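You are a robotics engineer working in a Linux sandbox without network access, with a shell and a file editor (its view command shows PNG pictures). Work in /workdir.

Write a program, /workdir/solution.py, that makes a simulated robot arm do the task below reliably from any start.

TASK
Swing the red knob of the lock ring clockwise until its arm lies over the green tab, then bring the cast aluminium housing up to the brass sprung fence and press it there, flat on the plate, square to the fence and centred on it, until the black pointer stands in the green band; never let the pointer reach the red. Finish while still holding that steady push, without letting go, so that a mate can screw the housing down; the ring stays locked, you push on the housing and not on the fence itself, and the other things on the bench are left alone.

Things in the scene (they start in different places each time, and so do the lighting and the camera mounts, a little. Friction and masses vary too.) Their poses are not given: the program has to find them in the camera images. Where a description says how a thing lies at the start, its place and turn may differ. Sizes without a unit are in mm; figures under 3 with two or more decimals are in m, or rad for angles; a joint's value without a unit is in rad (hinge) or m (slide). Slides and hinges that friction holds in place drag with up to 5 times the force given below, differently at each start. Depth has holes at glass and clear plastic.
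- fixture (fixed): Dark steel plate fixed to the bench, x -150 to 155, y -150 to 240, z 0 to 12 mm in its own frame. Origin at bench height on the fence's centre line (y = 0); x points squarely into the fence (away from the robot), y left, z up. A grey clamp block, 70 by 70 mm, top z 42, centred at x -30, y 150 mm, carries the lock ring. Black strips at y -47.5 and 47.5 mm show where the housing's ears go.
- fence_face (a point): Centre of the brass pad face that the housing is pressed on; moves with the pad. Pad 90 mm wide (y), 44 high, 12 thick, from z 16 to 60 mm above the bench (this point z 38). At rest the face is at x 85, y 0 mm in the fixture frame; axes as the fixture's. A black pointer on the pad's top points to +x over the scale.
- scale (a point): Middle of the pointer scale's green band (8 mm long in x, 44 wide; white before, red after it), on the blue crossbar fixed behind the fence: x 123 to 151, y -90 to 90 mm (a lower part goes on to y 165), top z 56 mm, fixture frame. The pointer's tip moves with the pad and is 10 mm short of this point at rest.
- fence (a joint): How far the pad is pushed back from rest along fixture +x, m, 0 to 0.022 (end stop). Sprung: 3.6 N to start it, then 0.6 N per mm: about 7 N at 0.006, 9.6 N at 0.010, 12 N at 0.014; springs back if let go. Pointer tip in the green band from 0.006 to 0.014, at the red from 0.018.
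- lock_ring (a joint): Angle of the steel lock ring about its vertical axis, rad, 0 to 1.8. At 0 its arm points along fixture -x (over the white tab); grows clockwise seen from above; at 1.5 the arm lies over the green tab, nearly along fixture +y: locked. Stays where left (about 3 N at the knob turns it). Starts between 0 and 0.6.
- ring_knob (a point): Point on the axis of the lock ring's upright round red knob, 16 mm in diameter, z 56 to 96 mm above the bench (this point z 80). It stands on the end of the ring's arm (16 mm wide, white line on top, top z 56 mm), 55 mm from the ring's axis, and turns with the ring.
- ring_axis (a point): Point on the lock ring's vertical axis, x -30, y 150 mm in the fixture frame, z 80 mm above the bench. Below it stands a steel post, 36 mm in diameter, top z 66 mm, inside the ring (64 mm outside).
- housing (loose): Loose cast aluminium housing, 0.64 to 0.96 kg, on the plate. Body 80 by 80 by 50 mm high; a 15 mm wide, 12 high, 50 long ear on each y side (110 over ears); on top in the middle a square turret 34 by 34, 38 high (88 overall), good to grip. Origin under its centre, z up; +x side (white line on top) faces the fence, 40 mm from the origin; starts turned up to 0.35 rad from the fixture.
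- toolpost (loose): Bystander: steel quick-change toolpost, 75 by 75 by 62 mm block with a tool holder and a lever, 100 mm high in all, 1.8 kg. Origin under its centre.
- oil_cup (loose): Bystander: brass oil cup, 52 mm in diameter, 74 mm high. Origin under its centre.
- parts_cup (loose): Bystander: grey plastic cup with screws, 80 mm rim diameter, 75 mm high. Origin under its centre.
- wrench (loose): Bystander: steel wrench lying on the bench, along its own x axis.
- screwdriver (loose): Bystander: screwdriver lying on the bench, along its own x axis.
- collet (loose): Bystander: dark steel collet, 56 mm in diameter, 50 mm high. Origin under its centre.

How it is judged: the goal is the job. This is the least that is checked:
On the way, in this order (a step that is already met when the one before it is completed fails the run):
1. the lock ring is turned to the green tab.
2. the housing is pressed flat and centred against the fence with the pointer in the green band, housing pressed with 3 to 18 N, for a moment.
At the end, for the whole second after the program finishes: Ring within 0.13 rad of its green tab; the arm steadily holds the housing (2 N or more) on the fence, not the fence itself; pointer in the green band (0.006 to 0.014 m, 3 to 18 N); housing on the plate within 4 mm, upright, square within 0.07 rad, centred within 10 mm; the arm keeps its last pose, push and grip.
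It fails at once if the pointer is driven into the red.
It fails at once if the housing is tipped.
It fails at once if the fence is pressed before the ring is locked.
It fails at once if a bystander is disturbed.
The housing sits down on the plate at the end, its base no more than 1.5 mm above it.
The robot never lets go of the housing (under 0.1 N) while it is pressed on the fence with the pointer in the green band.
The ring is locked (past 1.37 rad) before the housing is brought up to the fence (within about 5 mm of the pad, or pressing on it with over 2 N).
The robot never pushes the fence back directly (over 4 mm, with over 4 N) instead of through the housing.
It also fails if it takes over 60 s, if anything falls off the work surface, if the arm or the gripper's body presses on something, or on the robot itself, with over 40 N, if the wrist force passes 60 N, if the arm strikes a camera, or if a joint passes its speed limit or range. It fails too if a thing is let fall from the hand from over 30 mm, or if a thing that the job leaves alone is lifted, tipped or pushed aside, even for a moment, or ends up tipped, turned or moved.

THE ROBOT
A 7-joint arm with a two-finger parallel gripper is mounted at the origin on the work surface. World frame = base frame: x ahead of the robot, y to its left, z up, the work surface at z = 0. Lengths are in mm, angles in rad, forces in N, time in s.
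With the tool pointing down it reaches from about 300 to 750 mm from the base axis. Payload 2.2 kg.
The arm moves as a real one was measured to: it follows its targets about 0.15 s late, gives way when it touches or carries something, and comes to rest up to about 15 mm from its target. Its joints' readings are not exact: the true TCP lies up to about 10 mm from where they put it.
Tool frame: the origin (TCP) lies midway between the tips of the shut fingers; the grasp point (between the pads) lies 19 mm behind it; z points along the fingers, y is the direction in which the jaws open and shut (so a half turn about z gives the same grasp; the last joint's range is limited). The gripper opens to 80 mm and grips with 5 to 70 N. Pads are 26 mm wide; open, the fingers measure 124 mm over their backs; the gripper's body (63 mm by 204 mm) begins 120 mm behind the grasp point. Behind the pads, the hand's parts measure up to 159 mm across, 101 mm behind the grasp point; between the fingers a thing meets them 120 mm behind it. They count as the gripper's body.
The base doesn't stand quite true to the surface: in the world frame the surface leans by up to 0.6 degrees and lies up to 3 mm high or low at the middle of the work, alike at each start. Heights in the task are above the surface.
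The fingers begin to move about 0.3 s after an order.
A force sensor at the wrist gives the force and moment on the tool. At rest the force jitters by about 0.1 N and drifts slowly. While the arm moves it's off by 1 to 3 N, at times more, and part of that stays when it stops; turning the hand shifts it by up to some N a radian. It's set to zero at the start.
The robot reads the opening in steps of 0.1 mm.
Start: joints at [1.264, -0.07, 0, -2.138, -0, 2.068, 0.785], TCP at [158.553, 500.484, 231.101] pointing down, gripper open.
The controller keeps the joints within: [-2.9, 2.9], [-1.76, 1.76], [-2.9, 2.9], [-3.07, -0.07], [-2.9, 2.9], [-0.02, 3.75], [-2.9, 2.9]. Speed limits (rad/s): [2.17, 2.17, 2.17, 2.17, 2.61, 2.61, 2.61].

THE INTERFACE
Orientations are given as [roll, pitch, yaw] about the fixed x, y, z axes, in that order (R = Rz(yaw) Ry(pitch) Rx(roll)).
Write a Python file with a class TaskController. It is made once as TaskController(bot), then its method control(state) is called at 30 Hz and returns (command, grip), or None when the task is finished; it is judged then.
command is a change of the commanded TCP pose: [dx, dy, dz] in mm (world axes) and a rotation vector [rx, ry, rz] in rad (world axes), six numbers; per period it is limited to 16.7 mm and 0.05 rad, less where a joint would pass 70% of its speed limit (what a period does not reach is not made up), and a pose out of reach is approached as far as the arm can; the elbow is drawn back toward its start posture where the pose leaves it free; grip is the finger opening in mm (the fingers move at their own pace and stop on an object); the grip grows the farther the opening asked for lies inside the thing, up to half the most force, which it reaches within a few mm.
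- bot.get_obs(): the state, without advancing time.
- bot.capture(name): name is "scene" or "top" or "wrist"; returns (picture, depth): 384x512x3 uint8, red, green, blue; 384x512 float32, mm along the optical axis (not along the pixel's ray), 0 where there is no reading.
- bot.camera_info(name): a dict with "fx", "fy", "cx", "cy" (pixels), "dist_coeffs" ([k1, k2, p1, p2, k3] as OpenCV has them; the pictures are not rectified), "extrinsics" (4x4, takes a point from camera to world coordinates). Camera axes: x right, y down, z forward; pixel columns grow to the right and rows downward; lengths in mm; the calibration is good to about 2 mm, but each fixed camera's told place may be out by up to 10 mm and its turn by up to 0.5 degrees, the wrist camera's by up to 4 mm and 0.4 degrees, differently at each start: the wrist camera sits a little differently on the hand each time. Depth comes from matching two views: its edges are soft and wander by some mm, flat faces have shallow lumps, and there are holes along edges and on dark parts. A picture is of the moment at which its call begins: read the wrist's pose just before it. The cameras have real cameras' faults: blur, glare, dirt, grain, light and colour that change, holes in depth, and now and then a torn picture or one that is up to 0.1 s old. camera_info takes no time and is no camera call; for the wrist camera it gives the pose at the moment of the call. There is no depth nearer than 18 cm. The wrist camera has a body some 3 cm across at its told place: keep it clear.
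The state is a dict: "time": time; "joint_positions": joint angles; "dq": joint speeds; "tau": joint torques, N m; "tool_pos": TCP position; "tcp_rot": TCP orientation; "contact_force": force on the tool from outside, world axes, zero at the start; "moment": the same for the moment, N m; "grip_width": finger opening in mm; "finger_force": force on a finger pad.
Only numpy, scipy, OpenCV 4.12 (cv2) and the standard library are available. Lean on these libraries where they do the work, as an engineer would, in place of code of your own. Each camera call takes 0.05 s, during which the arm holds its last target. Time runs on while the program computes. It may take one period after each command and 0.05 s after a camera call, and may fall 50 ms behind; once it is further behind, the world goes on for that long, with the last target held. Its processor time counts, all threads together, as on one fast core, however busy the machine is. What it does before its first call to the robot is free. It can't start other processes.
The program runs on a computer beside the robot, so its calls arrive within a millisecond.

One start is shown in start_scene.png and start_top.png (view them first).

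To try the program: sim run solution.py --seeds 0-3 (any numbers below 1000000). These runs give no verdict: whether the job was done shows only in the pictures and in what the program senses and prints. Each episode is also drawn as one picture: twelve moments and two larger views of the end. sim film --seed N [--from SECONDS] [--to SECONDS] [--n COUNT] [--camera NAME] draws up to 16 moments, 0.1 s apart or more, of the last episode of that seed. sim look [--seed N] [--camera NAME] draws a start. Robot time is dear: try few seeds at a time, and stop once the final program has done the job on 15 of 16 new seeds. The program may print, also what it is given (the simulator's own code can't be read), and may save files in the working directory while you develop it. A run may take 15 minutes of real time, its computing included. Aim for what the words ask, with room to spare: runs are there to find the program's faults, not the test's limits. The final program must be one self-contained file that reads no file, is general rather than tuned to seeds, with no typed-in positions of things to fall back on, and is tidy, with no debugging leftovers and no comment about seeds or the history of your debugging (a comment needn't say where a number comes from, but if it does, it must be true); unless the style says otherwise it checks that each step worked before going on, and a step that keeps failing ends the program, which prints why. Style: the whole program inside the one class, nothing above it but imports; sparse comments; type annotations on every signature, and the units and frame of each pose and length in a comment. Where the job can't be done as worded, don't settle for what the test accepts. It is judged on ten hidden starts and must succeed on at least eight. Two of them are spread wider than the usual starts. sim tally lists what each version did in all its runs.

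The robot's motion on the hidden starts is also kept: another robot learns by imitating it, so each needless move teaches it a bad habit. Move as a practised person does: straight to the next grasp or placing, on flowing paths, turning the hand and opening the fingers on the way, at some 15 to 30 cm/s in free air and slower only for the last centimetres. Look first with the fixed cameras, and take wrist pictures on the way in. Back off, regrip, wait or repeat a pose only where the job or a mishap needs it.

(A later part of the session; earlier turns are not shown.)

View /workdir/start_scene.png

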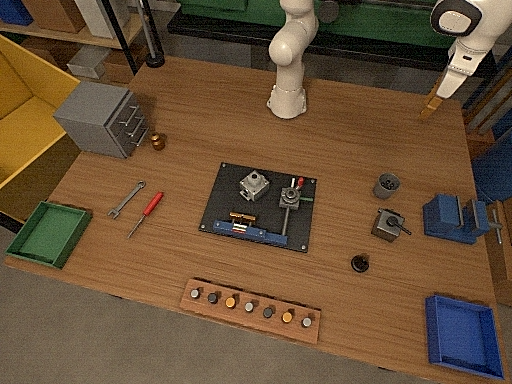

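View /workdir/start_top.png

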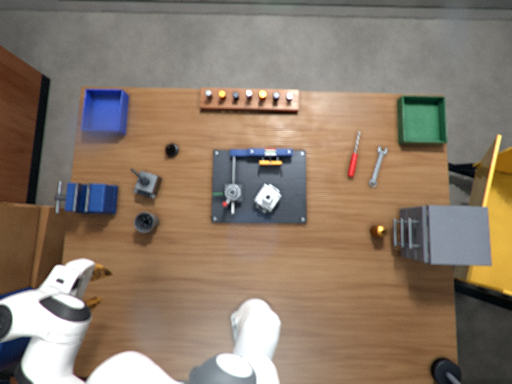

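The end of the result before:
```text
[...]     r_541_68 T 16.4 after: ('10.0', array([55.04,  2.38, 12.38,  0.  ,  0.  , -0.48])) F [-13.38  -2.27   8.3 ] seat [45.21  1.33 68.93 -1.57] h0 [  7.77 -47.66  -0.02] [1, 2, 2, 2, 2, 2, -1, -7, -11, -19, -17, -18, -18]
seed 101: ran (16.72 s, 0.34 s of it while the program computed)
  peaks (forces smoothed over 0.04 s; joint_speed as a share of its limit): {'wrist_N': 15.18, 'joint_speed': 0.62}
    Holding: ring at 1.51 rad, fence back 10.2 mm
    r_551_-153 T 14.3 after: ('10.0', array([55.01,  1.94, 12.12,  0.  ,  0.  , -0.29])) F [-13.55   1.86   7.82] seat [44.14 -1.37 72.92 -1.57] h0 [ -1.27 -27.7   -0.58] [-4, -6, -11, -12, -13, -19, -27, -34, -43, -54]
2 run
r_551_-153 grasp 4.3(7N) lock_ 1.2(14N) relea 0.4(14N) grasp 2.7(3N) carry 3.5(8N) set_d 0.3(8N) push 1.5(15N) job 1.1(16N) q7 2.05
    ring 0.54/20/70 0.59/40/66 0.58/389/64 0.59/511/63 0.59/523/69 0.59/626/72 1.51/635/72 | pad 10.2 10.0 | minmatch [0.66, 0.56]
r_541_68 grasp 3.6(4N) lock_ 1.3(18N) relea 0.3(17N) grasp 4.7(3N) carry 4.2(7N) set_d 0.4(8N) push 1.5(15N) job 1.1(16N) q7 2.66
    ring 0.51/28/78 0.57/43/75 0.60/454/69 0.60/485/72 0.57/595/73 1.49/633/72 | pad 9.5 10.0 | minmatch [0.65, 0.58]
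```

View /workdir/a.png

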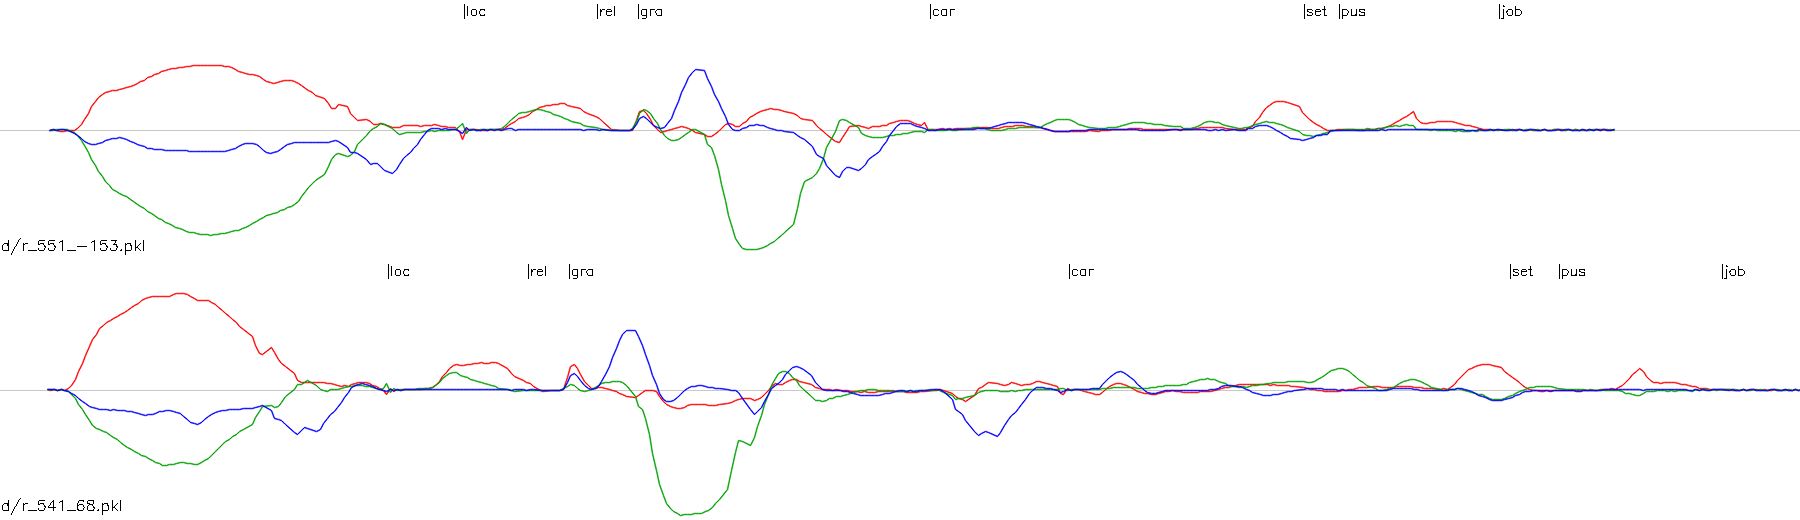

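```bash
cd /workdir; sim run solution.py --seeds 200-207 | grep -v printed: | tee f1.txt | grep -v drawn
cat > sheet.py <<'E'
import subprocess,sys,re,cv2,numpy as np
from concurrent.futures import ThreadPoolExecutor as P
R=re.findall(r'seed (\d+): ran \(([\d.]+) s',open(sys.argv[1]).read())
def fr(s,t): return cv2.imread(subprocess.check_output(f'sim film --seed {s} --from {t} --to {t} --n 1 --camera wrist',shell=True,text=True).split()[-1])
rows=[]
for s,T in R:
    r=[]
    for t in (7.2,7.6,8.0,8.4):
        c=cv2.resize(fr(s,t)[165:290,240:365],(375,375),interpolation=cv2.INTER_CUBIC); r.append(cv2.convertScaleAbs(np.maximum(c,80),alpha=1.45,beta=-116))
    r.append(cv2.resize(fr(s,round(float(T)-.1,1))[135:305,215:385],(375,375),interpolation=cv2.INTER_CUBIC))
    cv2.putText(r[0],s,(5,25),0,.8,(0,255,255),2); rows.append(np.hstack(r))
cv2.imwrite('a.png',np.vstack(rows[:4]));cv2.imwrite('b.png',np.vstack(rows[4:]))
E
python3 sheet.py f1.txt
```

View /workdir/a.png

View /workdir/b.png

```text
seed 200: ran (14.21 s, 0.24 s of it while the program computed)
  peaks (forces smoothed over 0.04 s; joint_speed as a share of its limit): {'wrist_N': 14.93, 'joint_speed': 0.54}
    Holding: ring at 1.49 rad, fence back 9.7 mm
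seed 201: ran (13.96 s, 0.42 s of it while the program computed)
  peaks (forces smoothed over 0.04 s; joint_speed as a share of its limit): {'wrist_N': 15.47, 'joint_speed': 0.53}
    Holding: ring at 1.53 rad, fence back 10.8 mm
seed 202: ran (14.52 s, 0.46 s of it while the program computed)
  peaks (forces smoothed over 0.04 s; joint_speed as a share of its limit): {'wrist_N': 17.43, 'joint_speed': 0.56}
    Holding: ring at 1.49 rad, fence back 9.3 mm
seed 203: ran (13.41 s, 0.33 s of it while the program computed)
  peaks (forces smoothed over 0.04 s; joint_speed as a share of its limit): {'wrist_N': 13.58, 'joint_speed': 0.47}
    Holding: ring at 1.51 rad, fence back 10.1 mm
seed 204: ran (13.28 s, 0.27 s of it while the program computed)
  peaks (forces smoothed over 0.04 s; joint_speed as a share of its limit): {'wrist_N': 17.29, 'joint_speed': 0.64}
    Holding: ring at 1.48 rad, fence back 9.8 mm
seed 205: ran (13.8 s, 0.35 s of it while the program computed)
  peaks (forces smoothed over 0.04 s; joint_speed as a share of its limit): {'wrist_N': 14.6, 'joint_speed': 0.46}
    Holding: ring at 1.50 rad, fence back 9.9 mm
seed 206: ran (14.27 s, 0.31 s of it while the program computed)
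  peaks (forces smoothed over 0.04 s; joint_speed as a share of its limit): {'wrist_N': 19.22, 'joint_speed': 0.53}
    Holding: ring at 1.47 rad, fence back 9.8 mm
seed 207: ran (12.96 s, 0.28 s of it while the program computed)
  peaks (forces smoothed over 0.04 s; joint_speed as a share of its limit): {'wrist_N': 14.03, 'joint_speed': 0.47}
    Holding: ring at 1.52 rad, fence back 10.2 mm
8 run
```

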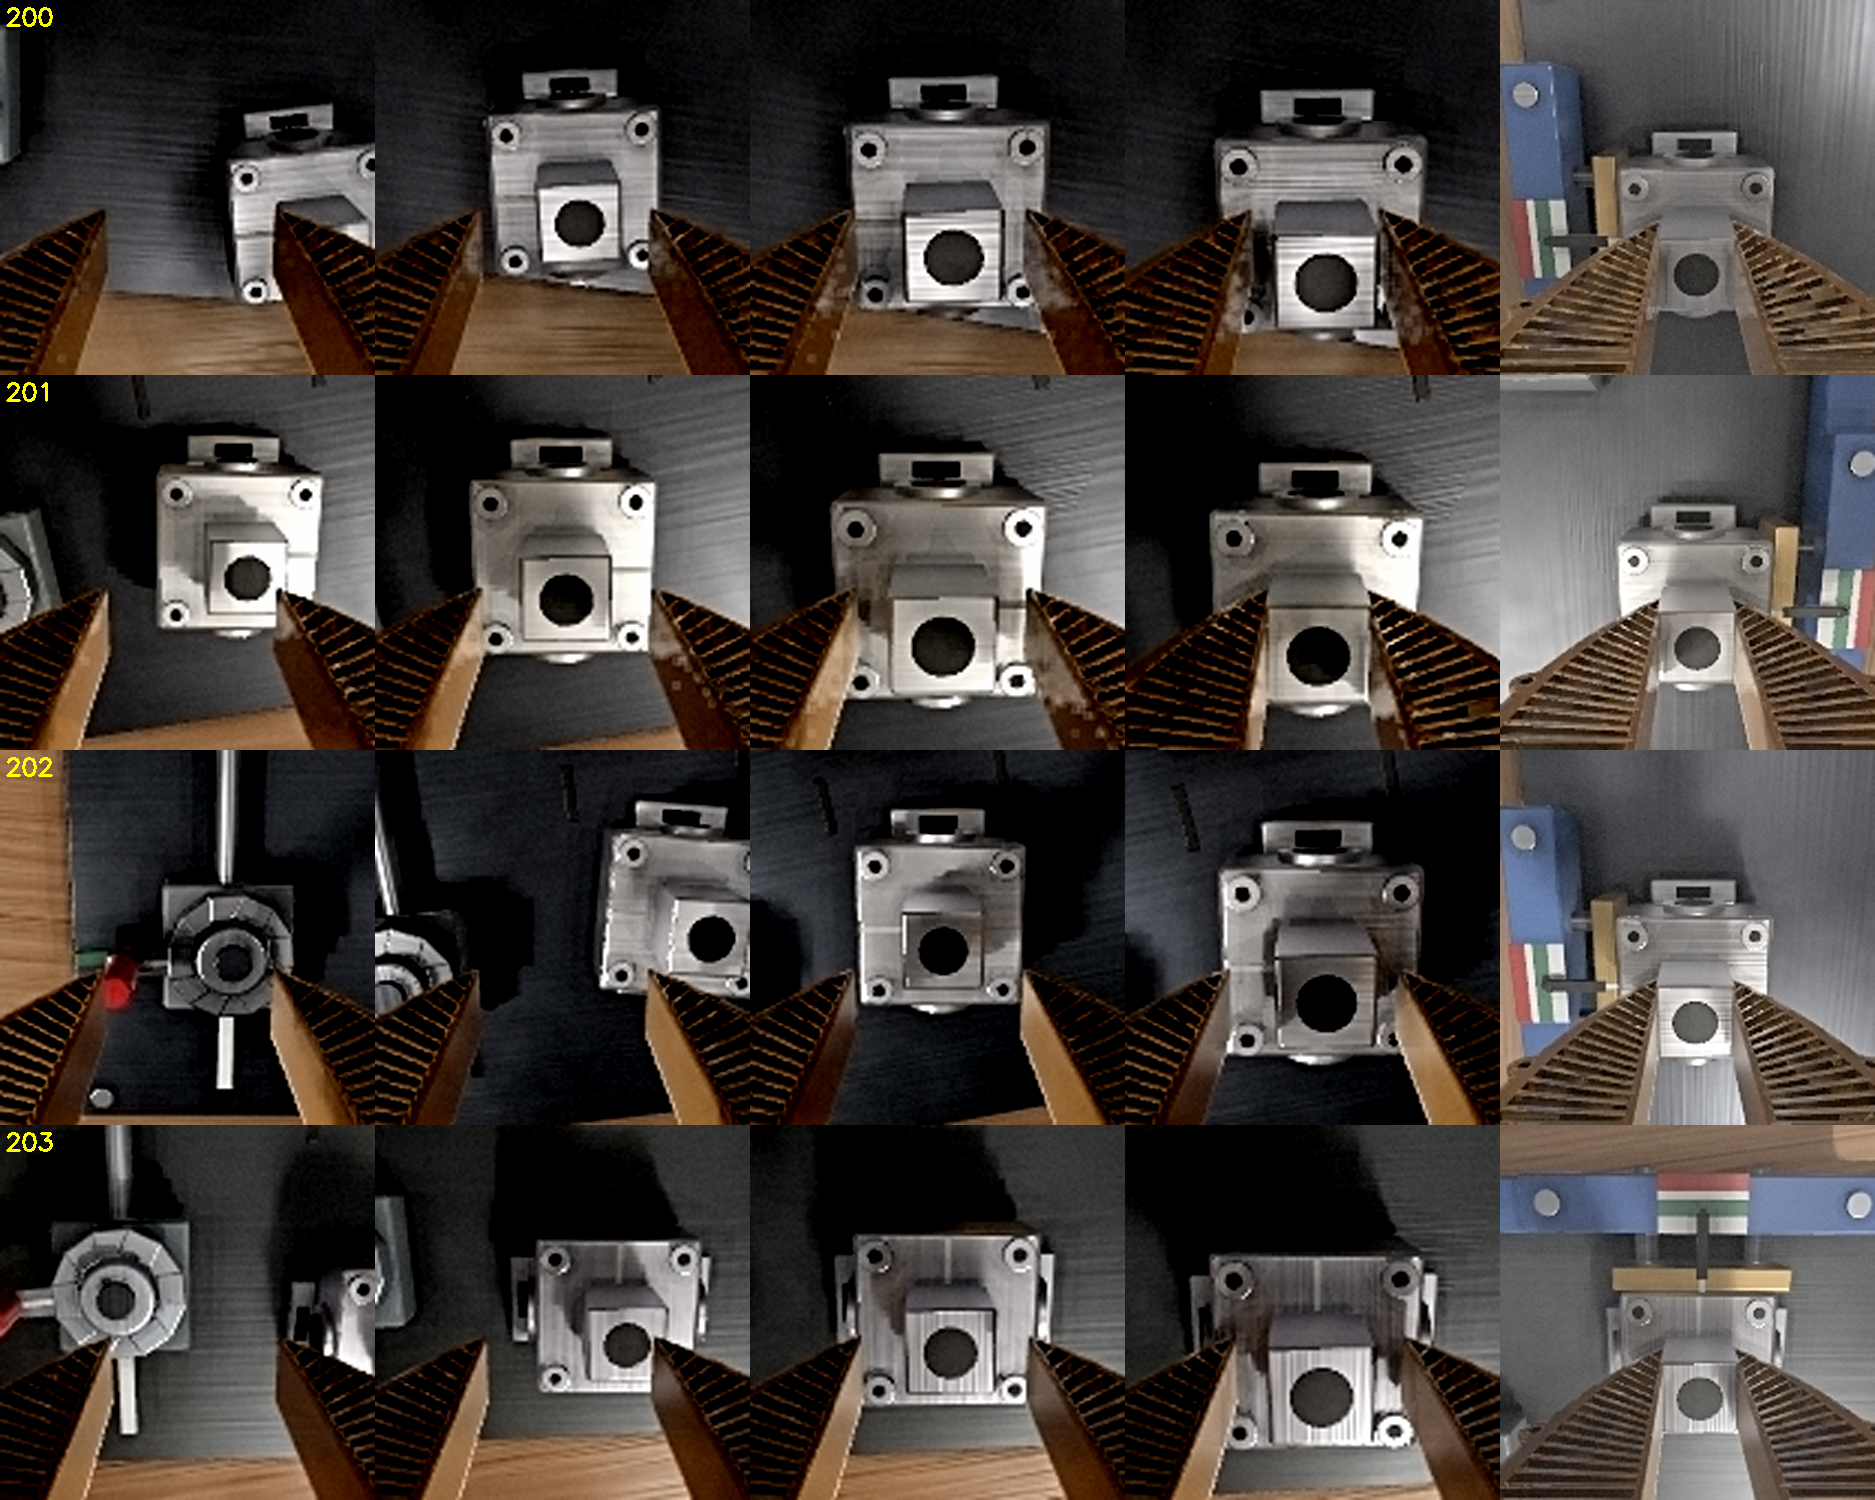

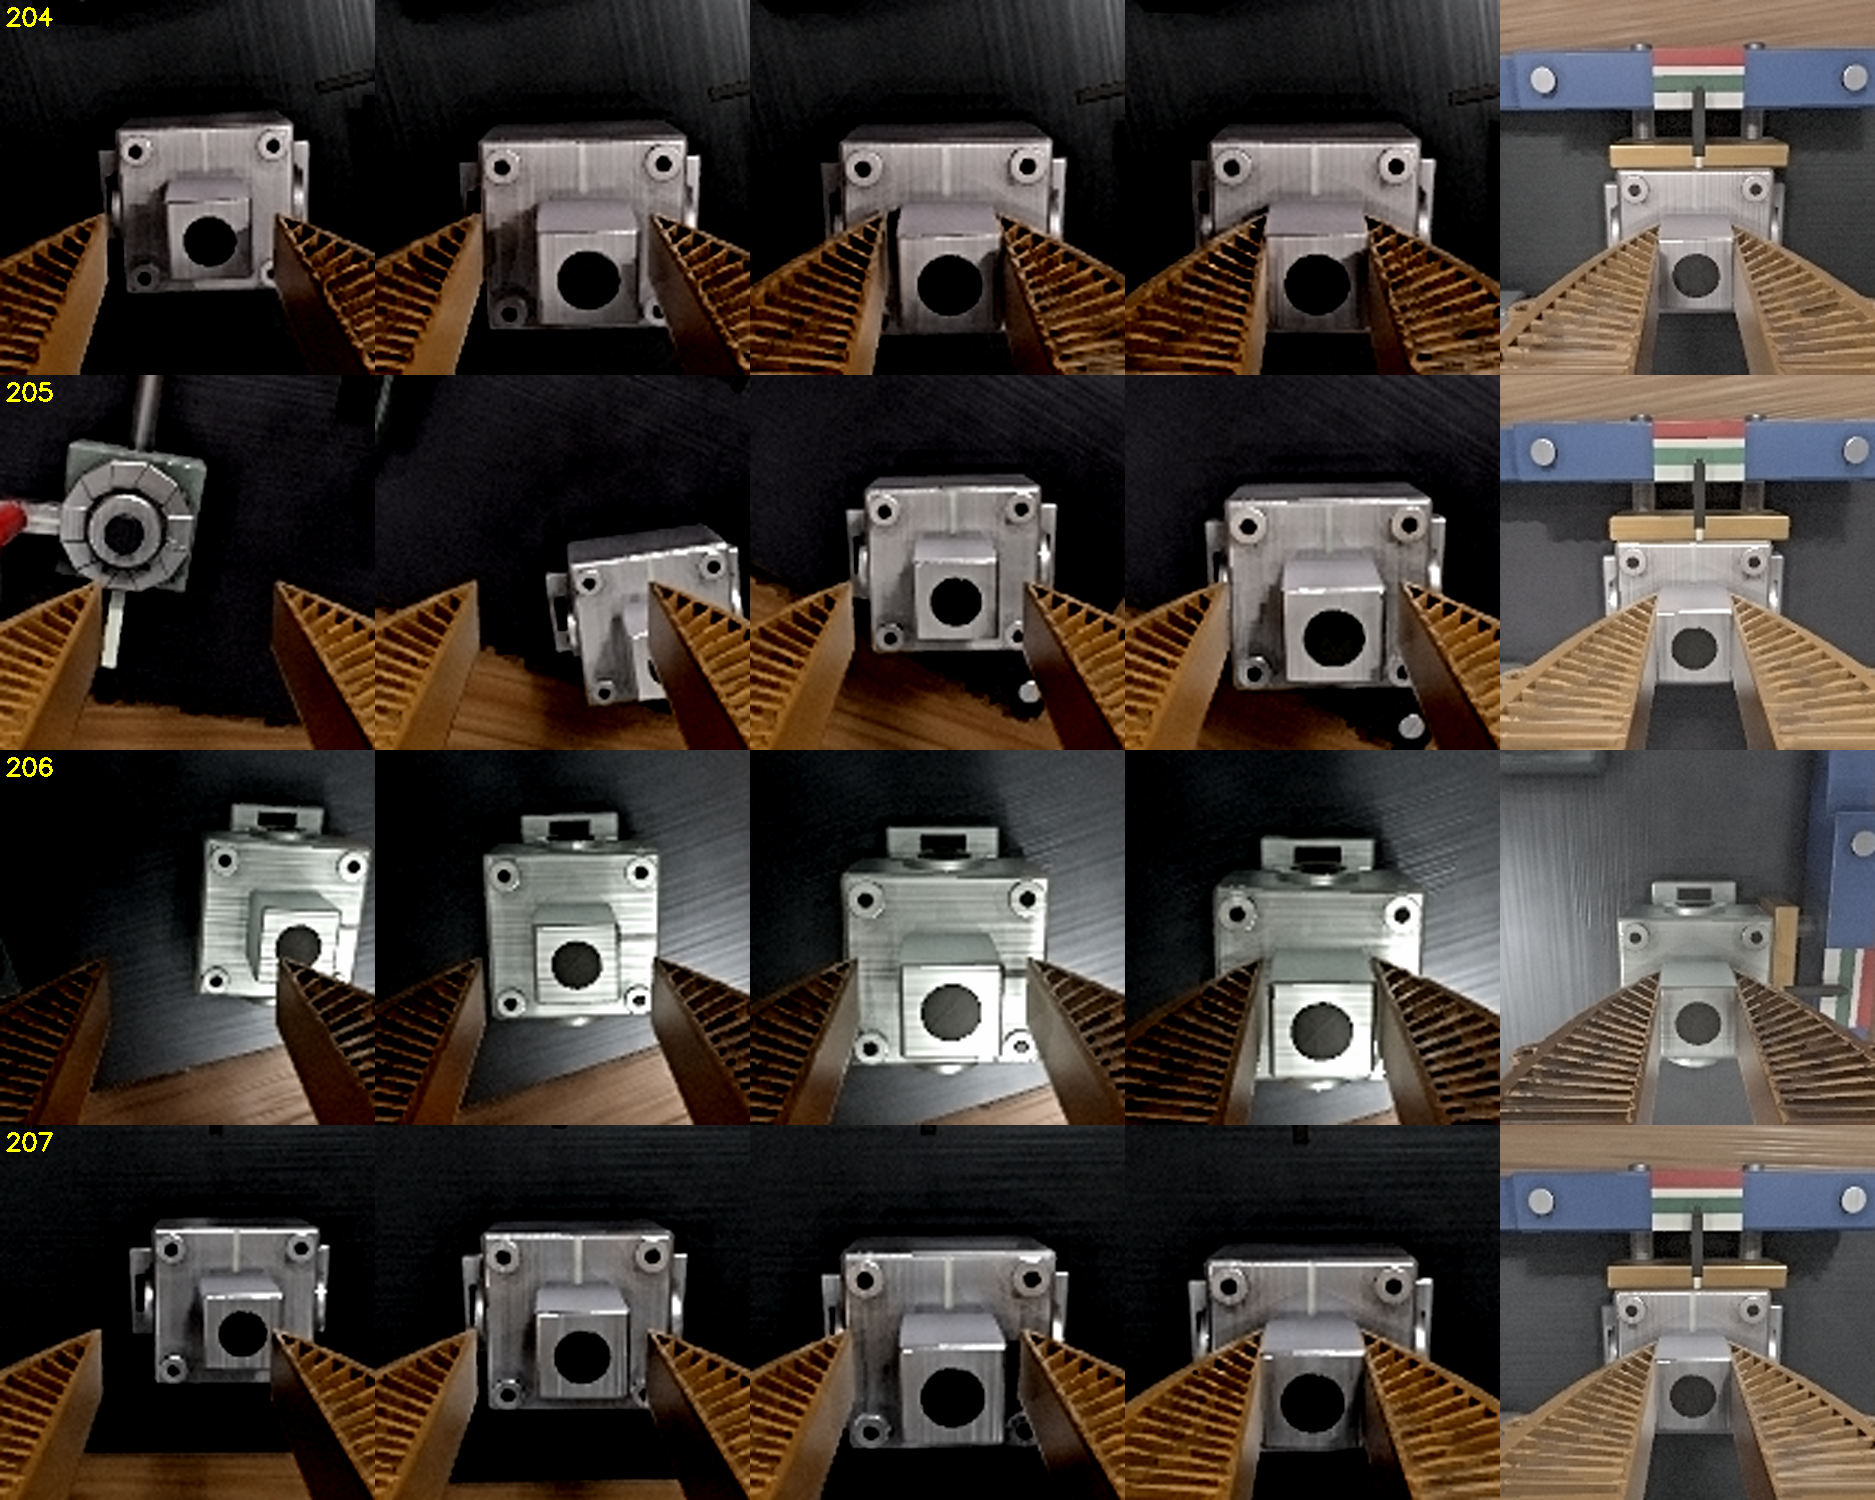

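```bash
cd /workdir; sim run solution.py --seeds 208-215 | grep -v printed: | tee f2.txt | grep -v drawn; python3 sheet.py f2.txt; sim tally
```

View /workdir/a.png

View /workdir/b.png

```text
seed 208: ran (16.43 s, 0.33 s of it while the program computed)
  peaks (forces smoothed over 0.04 s; joint_speed as a share of its limit): {'wrist_N': 15.15, 'joint_speed': 0.56}
    Holding: ring at 1.55 rad, fence back 9.8 mm
seed 209: ran (16.35 s, 0.32 s of it while the program computed)
  peaks (forces smoothed over 0.04 s; joint_speed as a share of its limit): {'wrist_N': 15.95, 'joint_speed': 0.55}
    Holding: ring at 1.52 rad, fence back 10.0 mm
seed 210: ran (14.67 s, 0.38 s of it while the program computed)
  peaks (forces smoothed over 0.04 s; joint_speed as a share of its limit): {'wrist_N': 14.69, 'joint_speed': 0.59}
    Holding: ring at 1.56 rad, fence back 9.8 mm
seed 211: ran (14.47 s, 0.21 s of it while the program computed)
  peaks (forces smoothed over 0.04 s; joint_speed as a share of its limit): {'wrist_N': 18.0, 'joint_speed': 0.53}
    Holding: ring at 1.49 rad, fence back 9.0 mm
seed 212: ran (14.17 s, 0.31 s of it while the program computed)
  peaks (forces smoothed over 0.04 s; joint_speed as a share of its limit): {'wrist_N': 15.77, 'joint_speed': 0.51}
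    Holding: ring at 1.53 rad, fence back 9.9 mm
seed 213: ran (14.1 s, 0.3 s of it while the program computed)
  peaks (forces smoothed over 0.04 s; joint_speed as a share of its limit): {'wrist_N': 15.23, 'joint_speed': 0.51}
    Holding: ring at 1.54 rad, fence back 10.3 mm
seed 214: ran (14.53 s, 0.23 s of it while the program computed)
  peaks (forces smoothed over 0.04 s; joint_speed as a share of its limit): {'wrist_N': 15.37, 'joint_speed': 0.54}
    Holding: ring at 1.54 rad, fence back 11.1 mm
seed 215: ran (15.67 s, 0.28 s of it while the program computed)
  peaks (forces smoothed over 0.04 s; joint_speed as a share of its limit): {'wrist_N': 16.6, 'joint_speed': 0.5}
    Holding: ring at 1.51 rad, fence back 9.6 mm
8 run
version 1, dump.py: 8 runs, on seeds 0-7; peak wrist force 0 N, highest fall 0 mm, largest shift of a thing to be left alone 0 mm
version 2, probe.py: 4 runs, on seeds 0-3; peak wrist force 2 N, highest fall 0 mm, largest shift of a thing to be left alone 0 mm
version 3, dump.py: 24 runs, on seeds 8-31; peak wrist force 0 N, highest fall 0 mm, largest shift of a thing to be left alone 0 mm
version 4, dev.py: 4 runs, on seeds 0-3; peak wrist force 0 N, highest fall 0 mm, largest shift of a thing to be left alone 0 mm
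version 5, dev.py: 1 runs, on seeds 2; peak wrist force 14 N, highest fall 0 mm, largest shift of a thing to be left alone 0 mm
version 6, dev.py: 4 runs, on seeds 0-3; peak wrist force 16 N, highest fall 0 mm, largest shift of a thing to be left alone 0 mm
version 7, dev.py: 4 runs, on seeds 0-3; peak wrist force 16 N, highest fall 0 mm, largest shift of a thing to be left alone 0 mm
version 8, dev.py: 8 runs, on seeds 4-11; peak wrist force 18 N, highest fall 0 mm, largest shift of a thing to be left alone 0 mm
version 9, dev.py: 4 runs, on seeds 0,8,10-11; peak wrist force 18 N, highest fall 0 mm, largest shift of a thing to be left alone 0 mm
version 10, dev.py: 4 runs, on seeds 11,100-102; peak wrist force 18 N, highest fall 0 mm, largest shift of a thing to be left alone 0 mm
version 11, dev.py: 2 runs, on seeds 11,101; peak wrist force 18 N, highest fall 0 mm, largest shift of a thing to be left alone 0 mm
version 12, solution.py as it stands: 16 runs, on seeds 200-215; peak wrist force 19 N, highest fall 0 mm, largest shift of a thing to be left alone 0 mm
```

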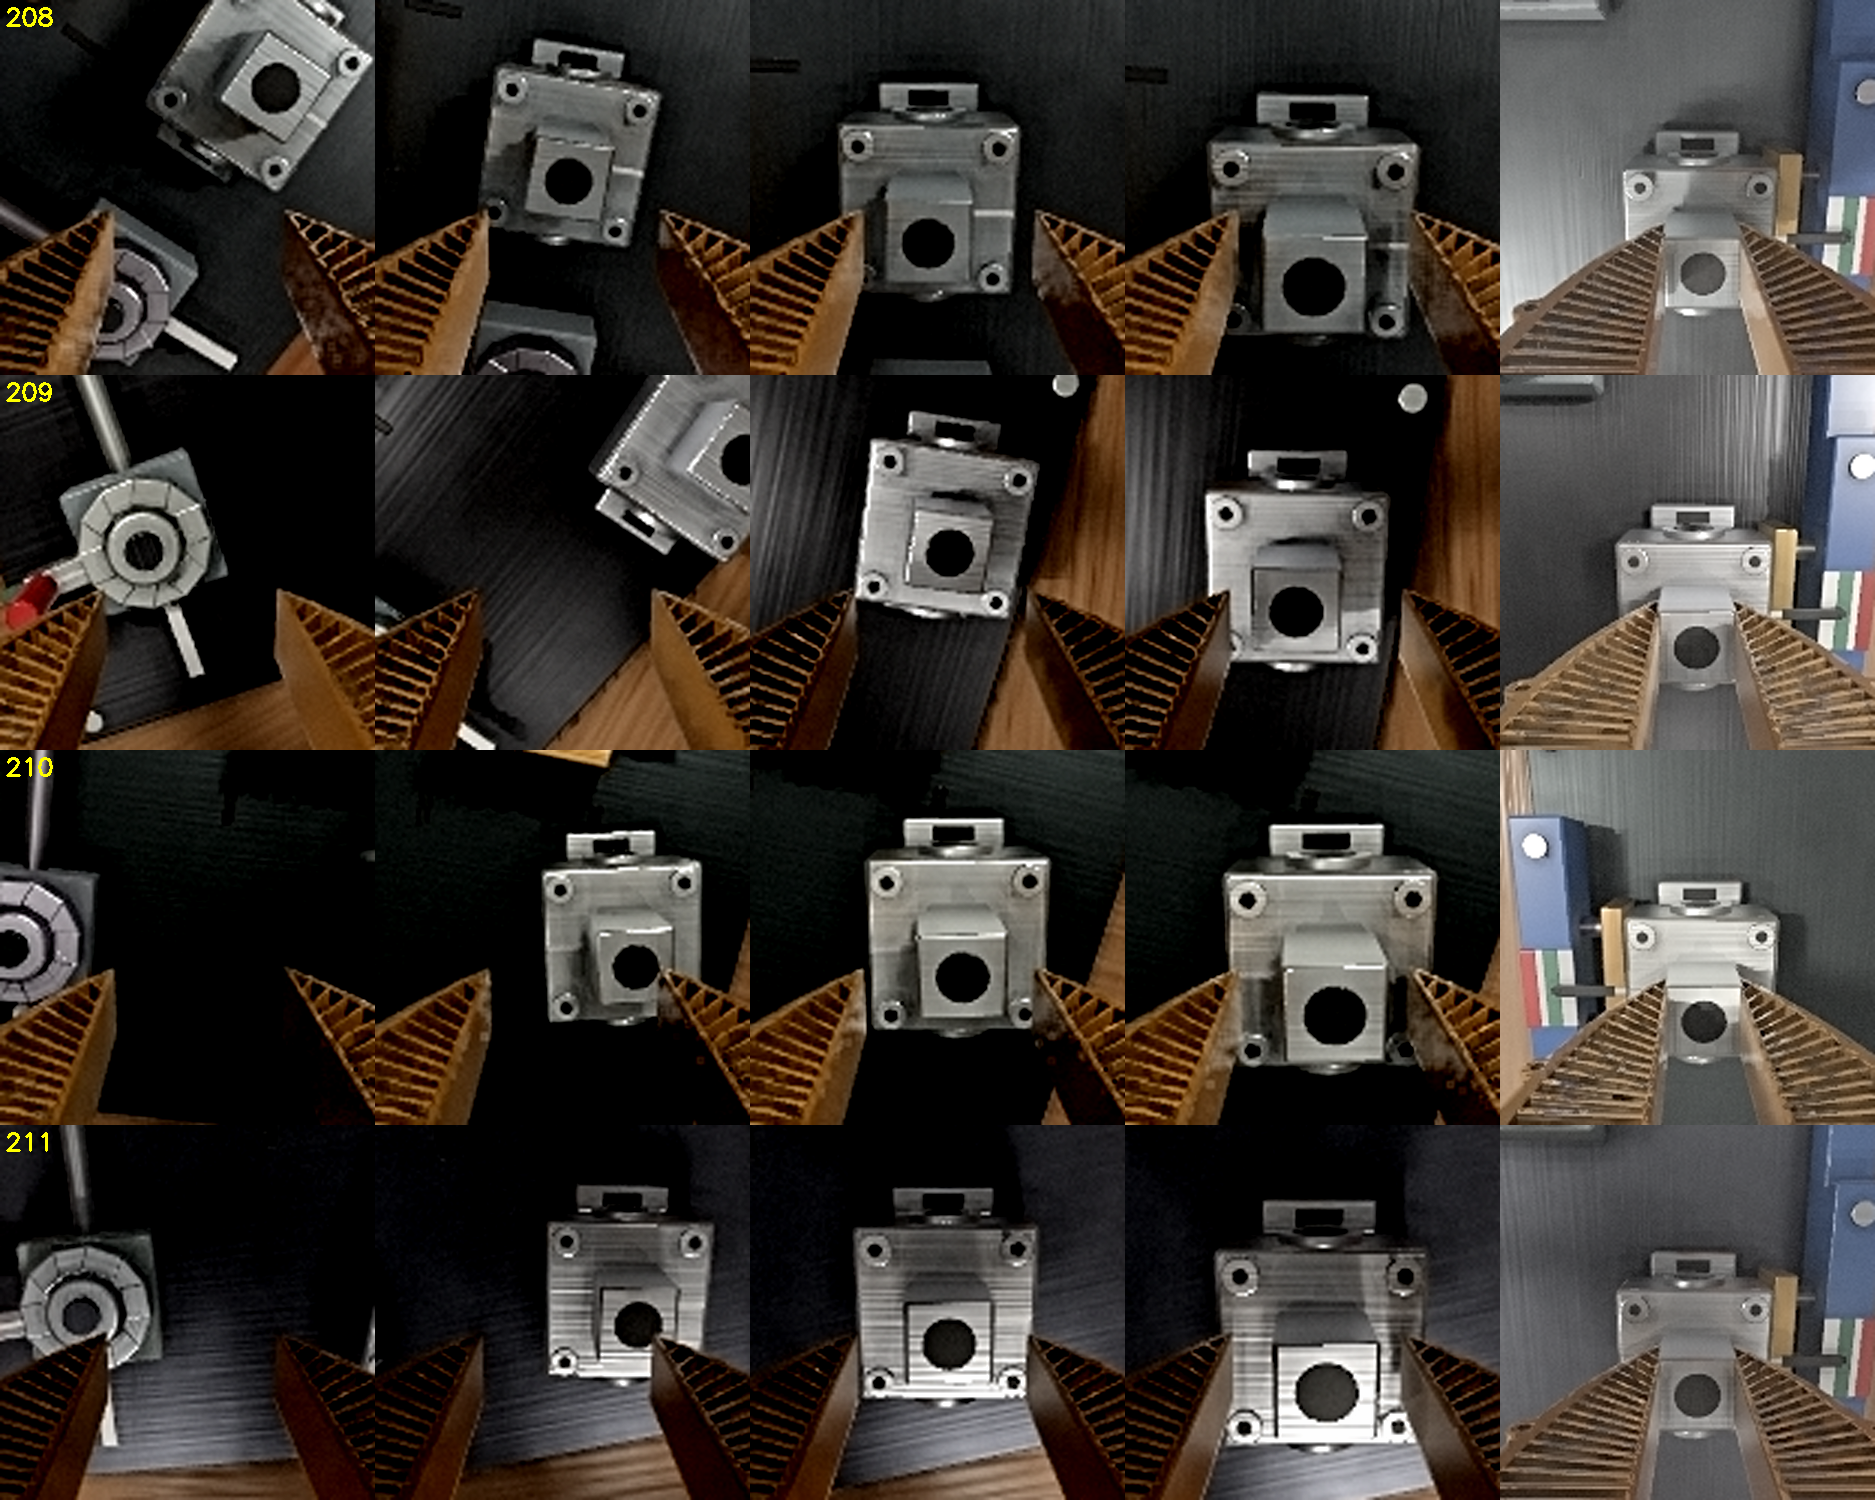

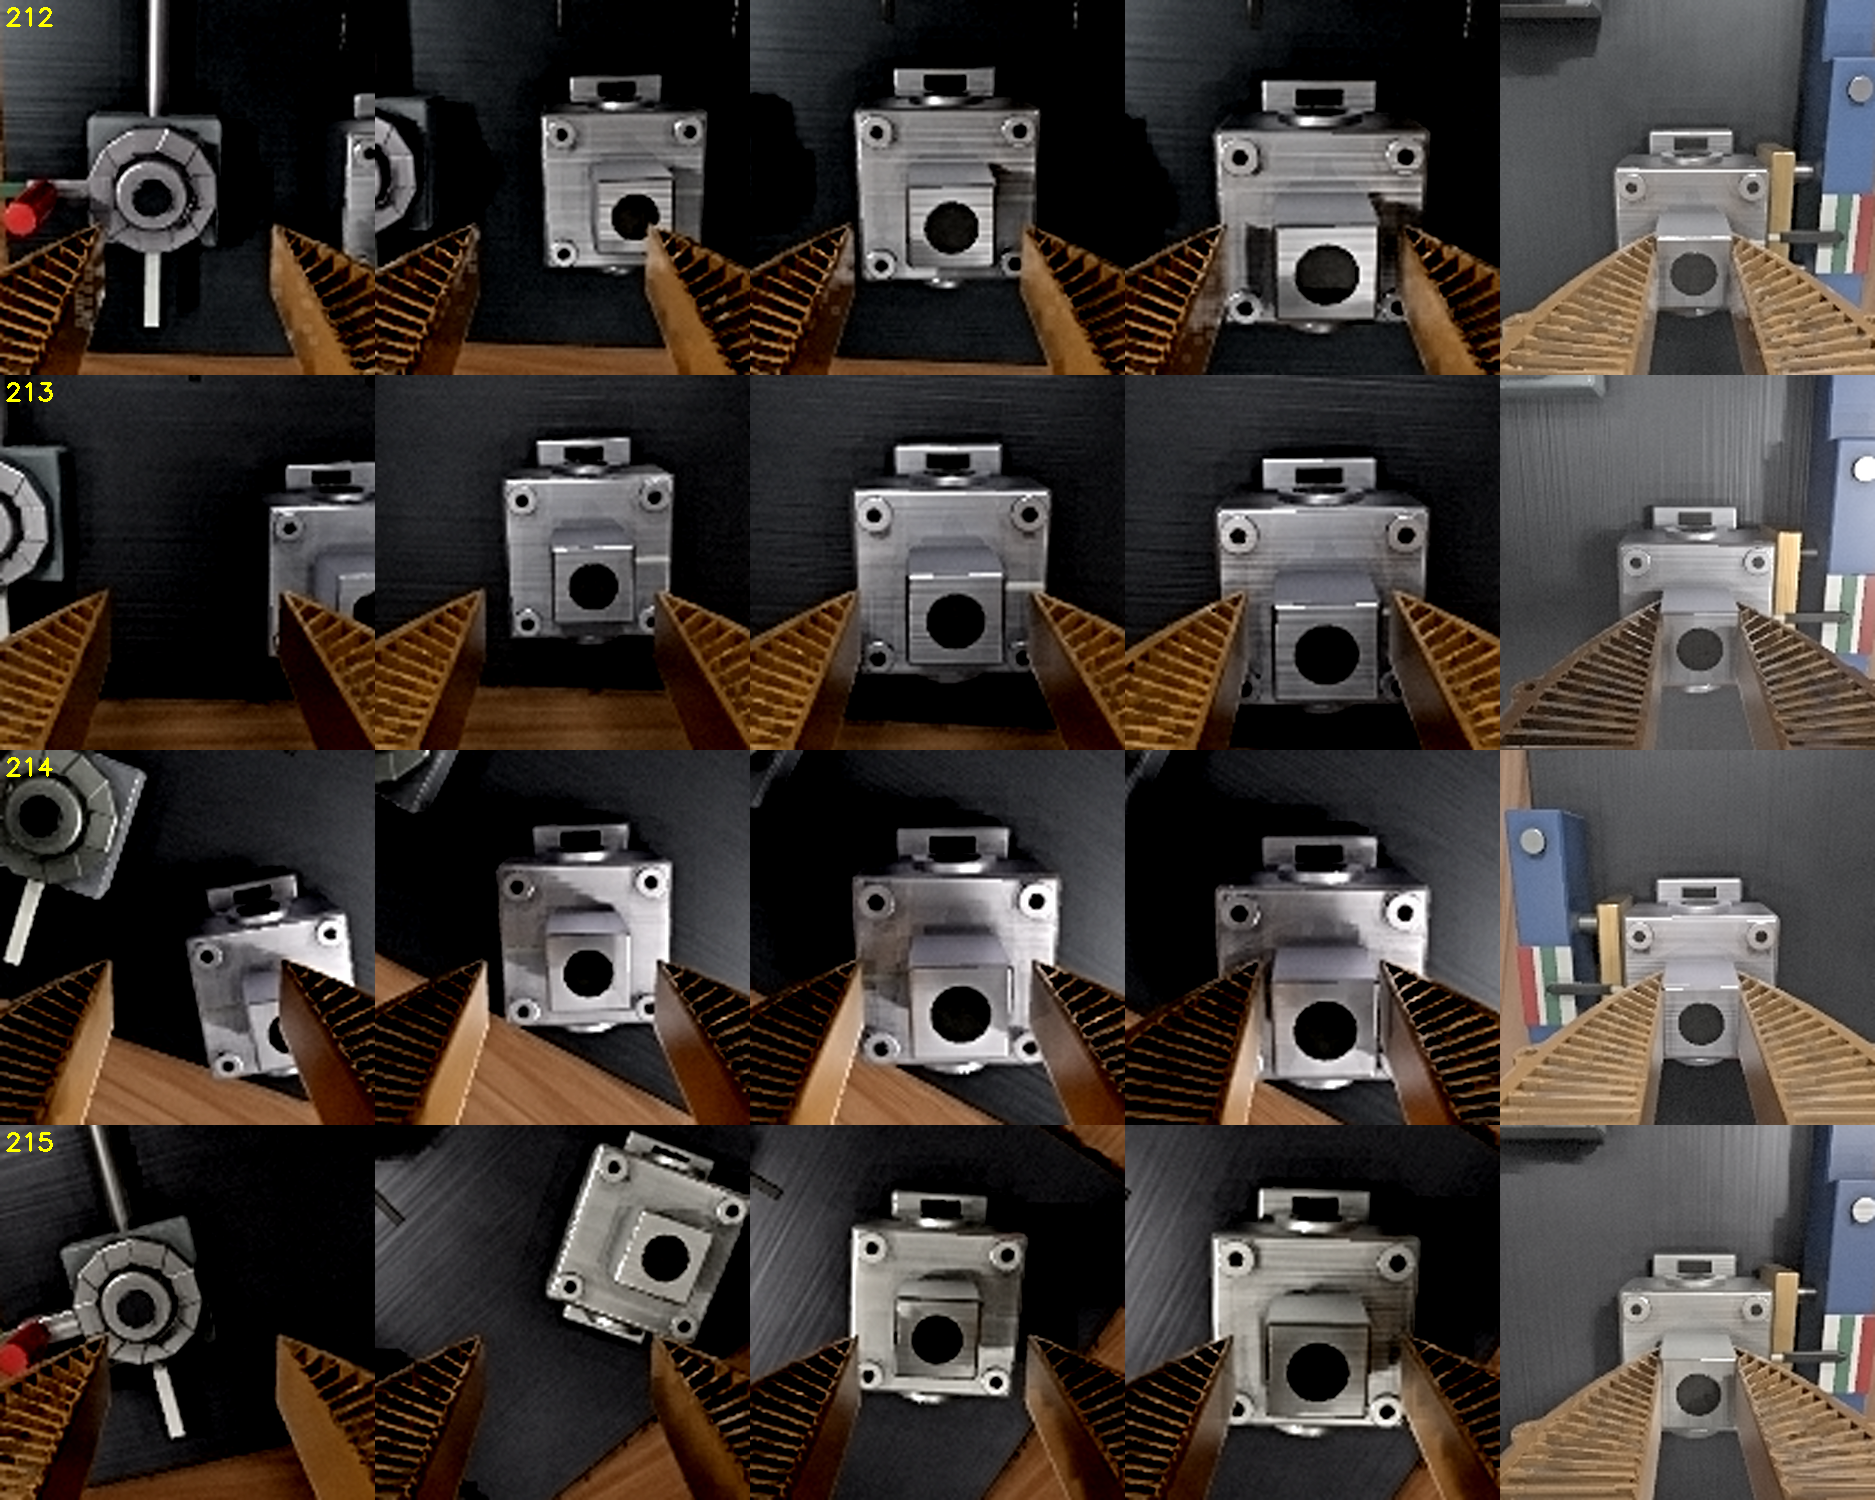

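```bash
cd /workdir; python3 - <<'E'
import ast,re
s=open('solution.py').read(); t=ast.parse(s)
print([type(n).__name__ for n in t.body])
F=[n for n in ast.walk(t) if isinstance(n,ast.FunctionDef)]
print('unannotated',[f.name for f in F if not f.returns or any(not a.annotation for a in f.args.args if a.arg!='self')])
print('unused',[n for n in {f.name for f in F}|set(re.findall(r'\b[A-Z_]{3,}\b',s)) if len(re.findall(r'\b'+n+r'\b',s))<2])
print(re.findall(r'seed|open\(|pickle',s),len(s.splitlines()))
E
```

```text
['ImportFrom', 'ImportFrom', 'Import', 'Import', 'ImportFrom', 'ImportFrom', 'ImportFrom', 'ClassDef']
unannotated []
unused ['TERM_CRITERIA_COUNT', 'TM_CCOEFF_NORMED', 'control', '__init__']
[] 653
```

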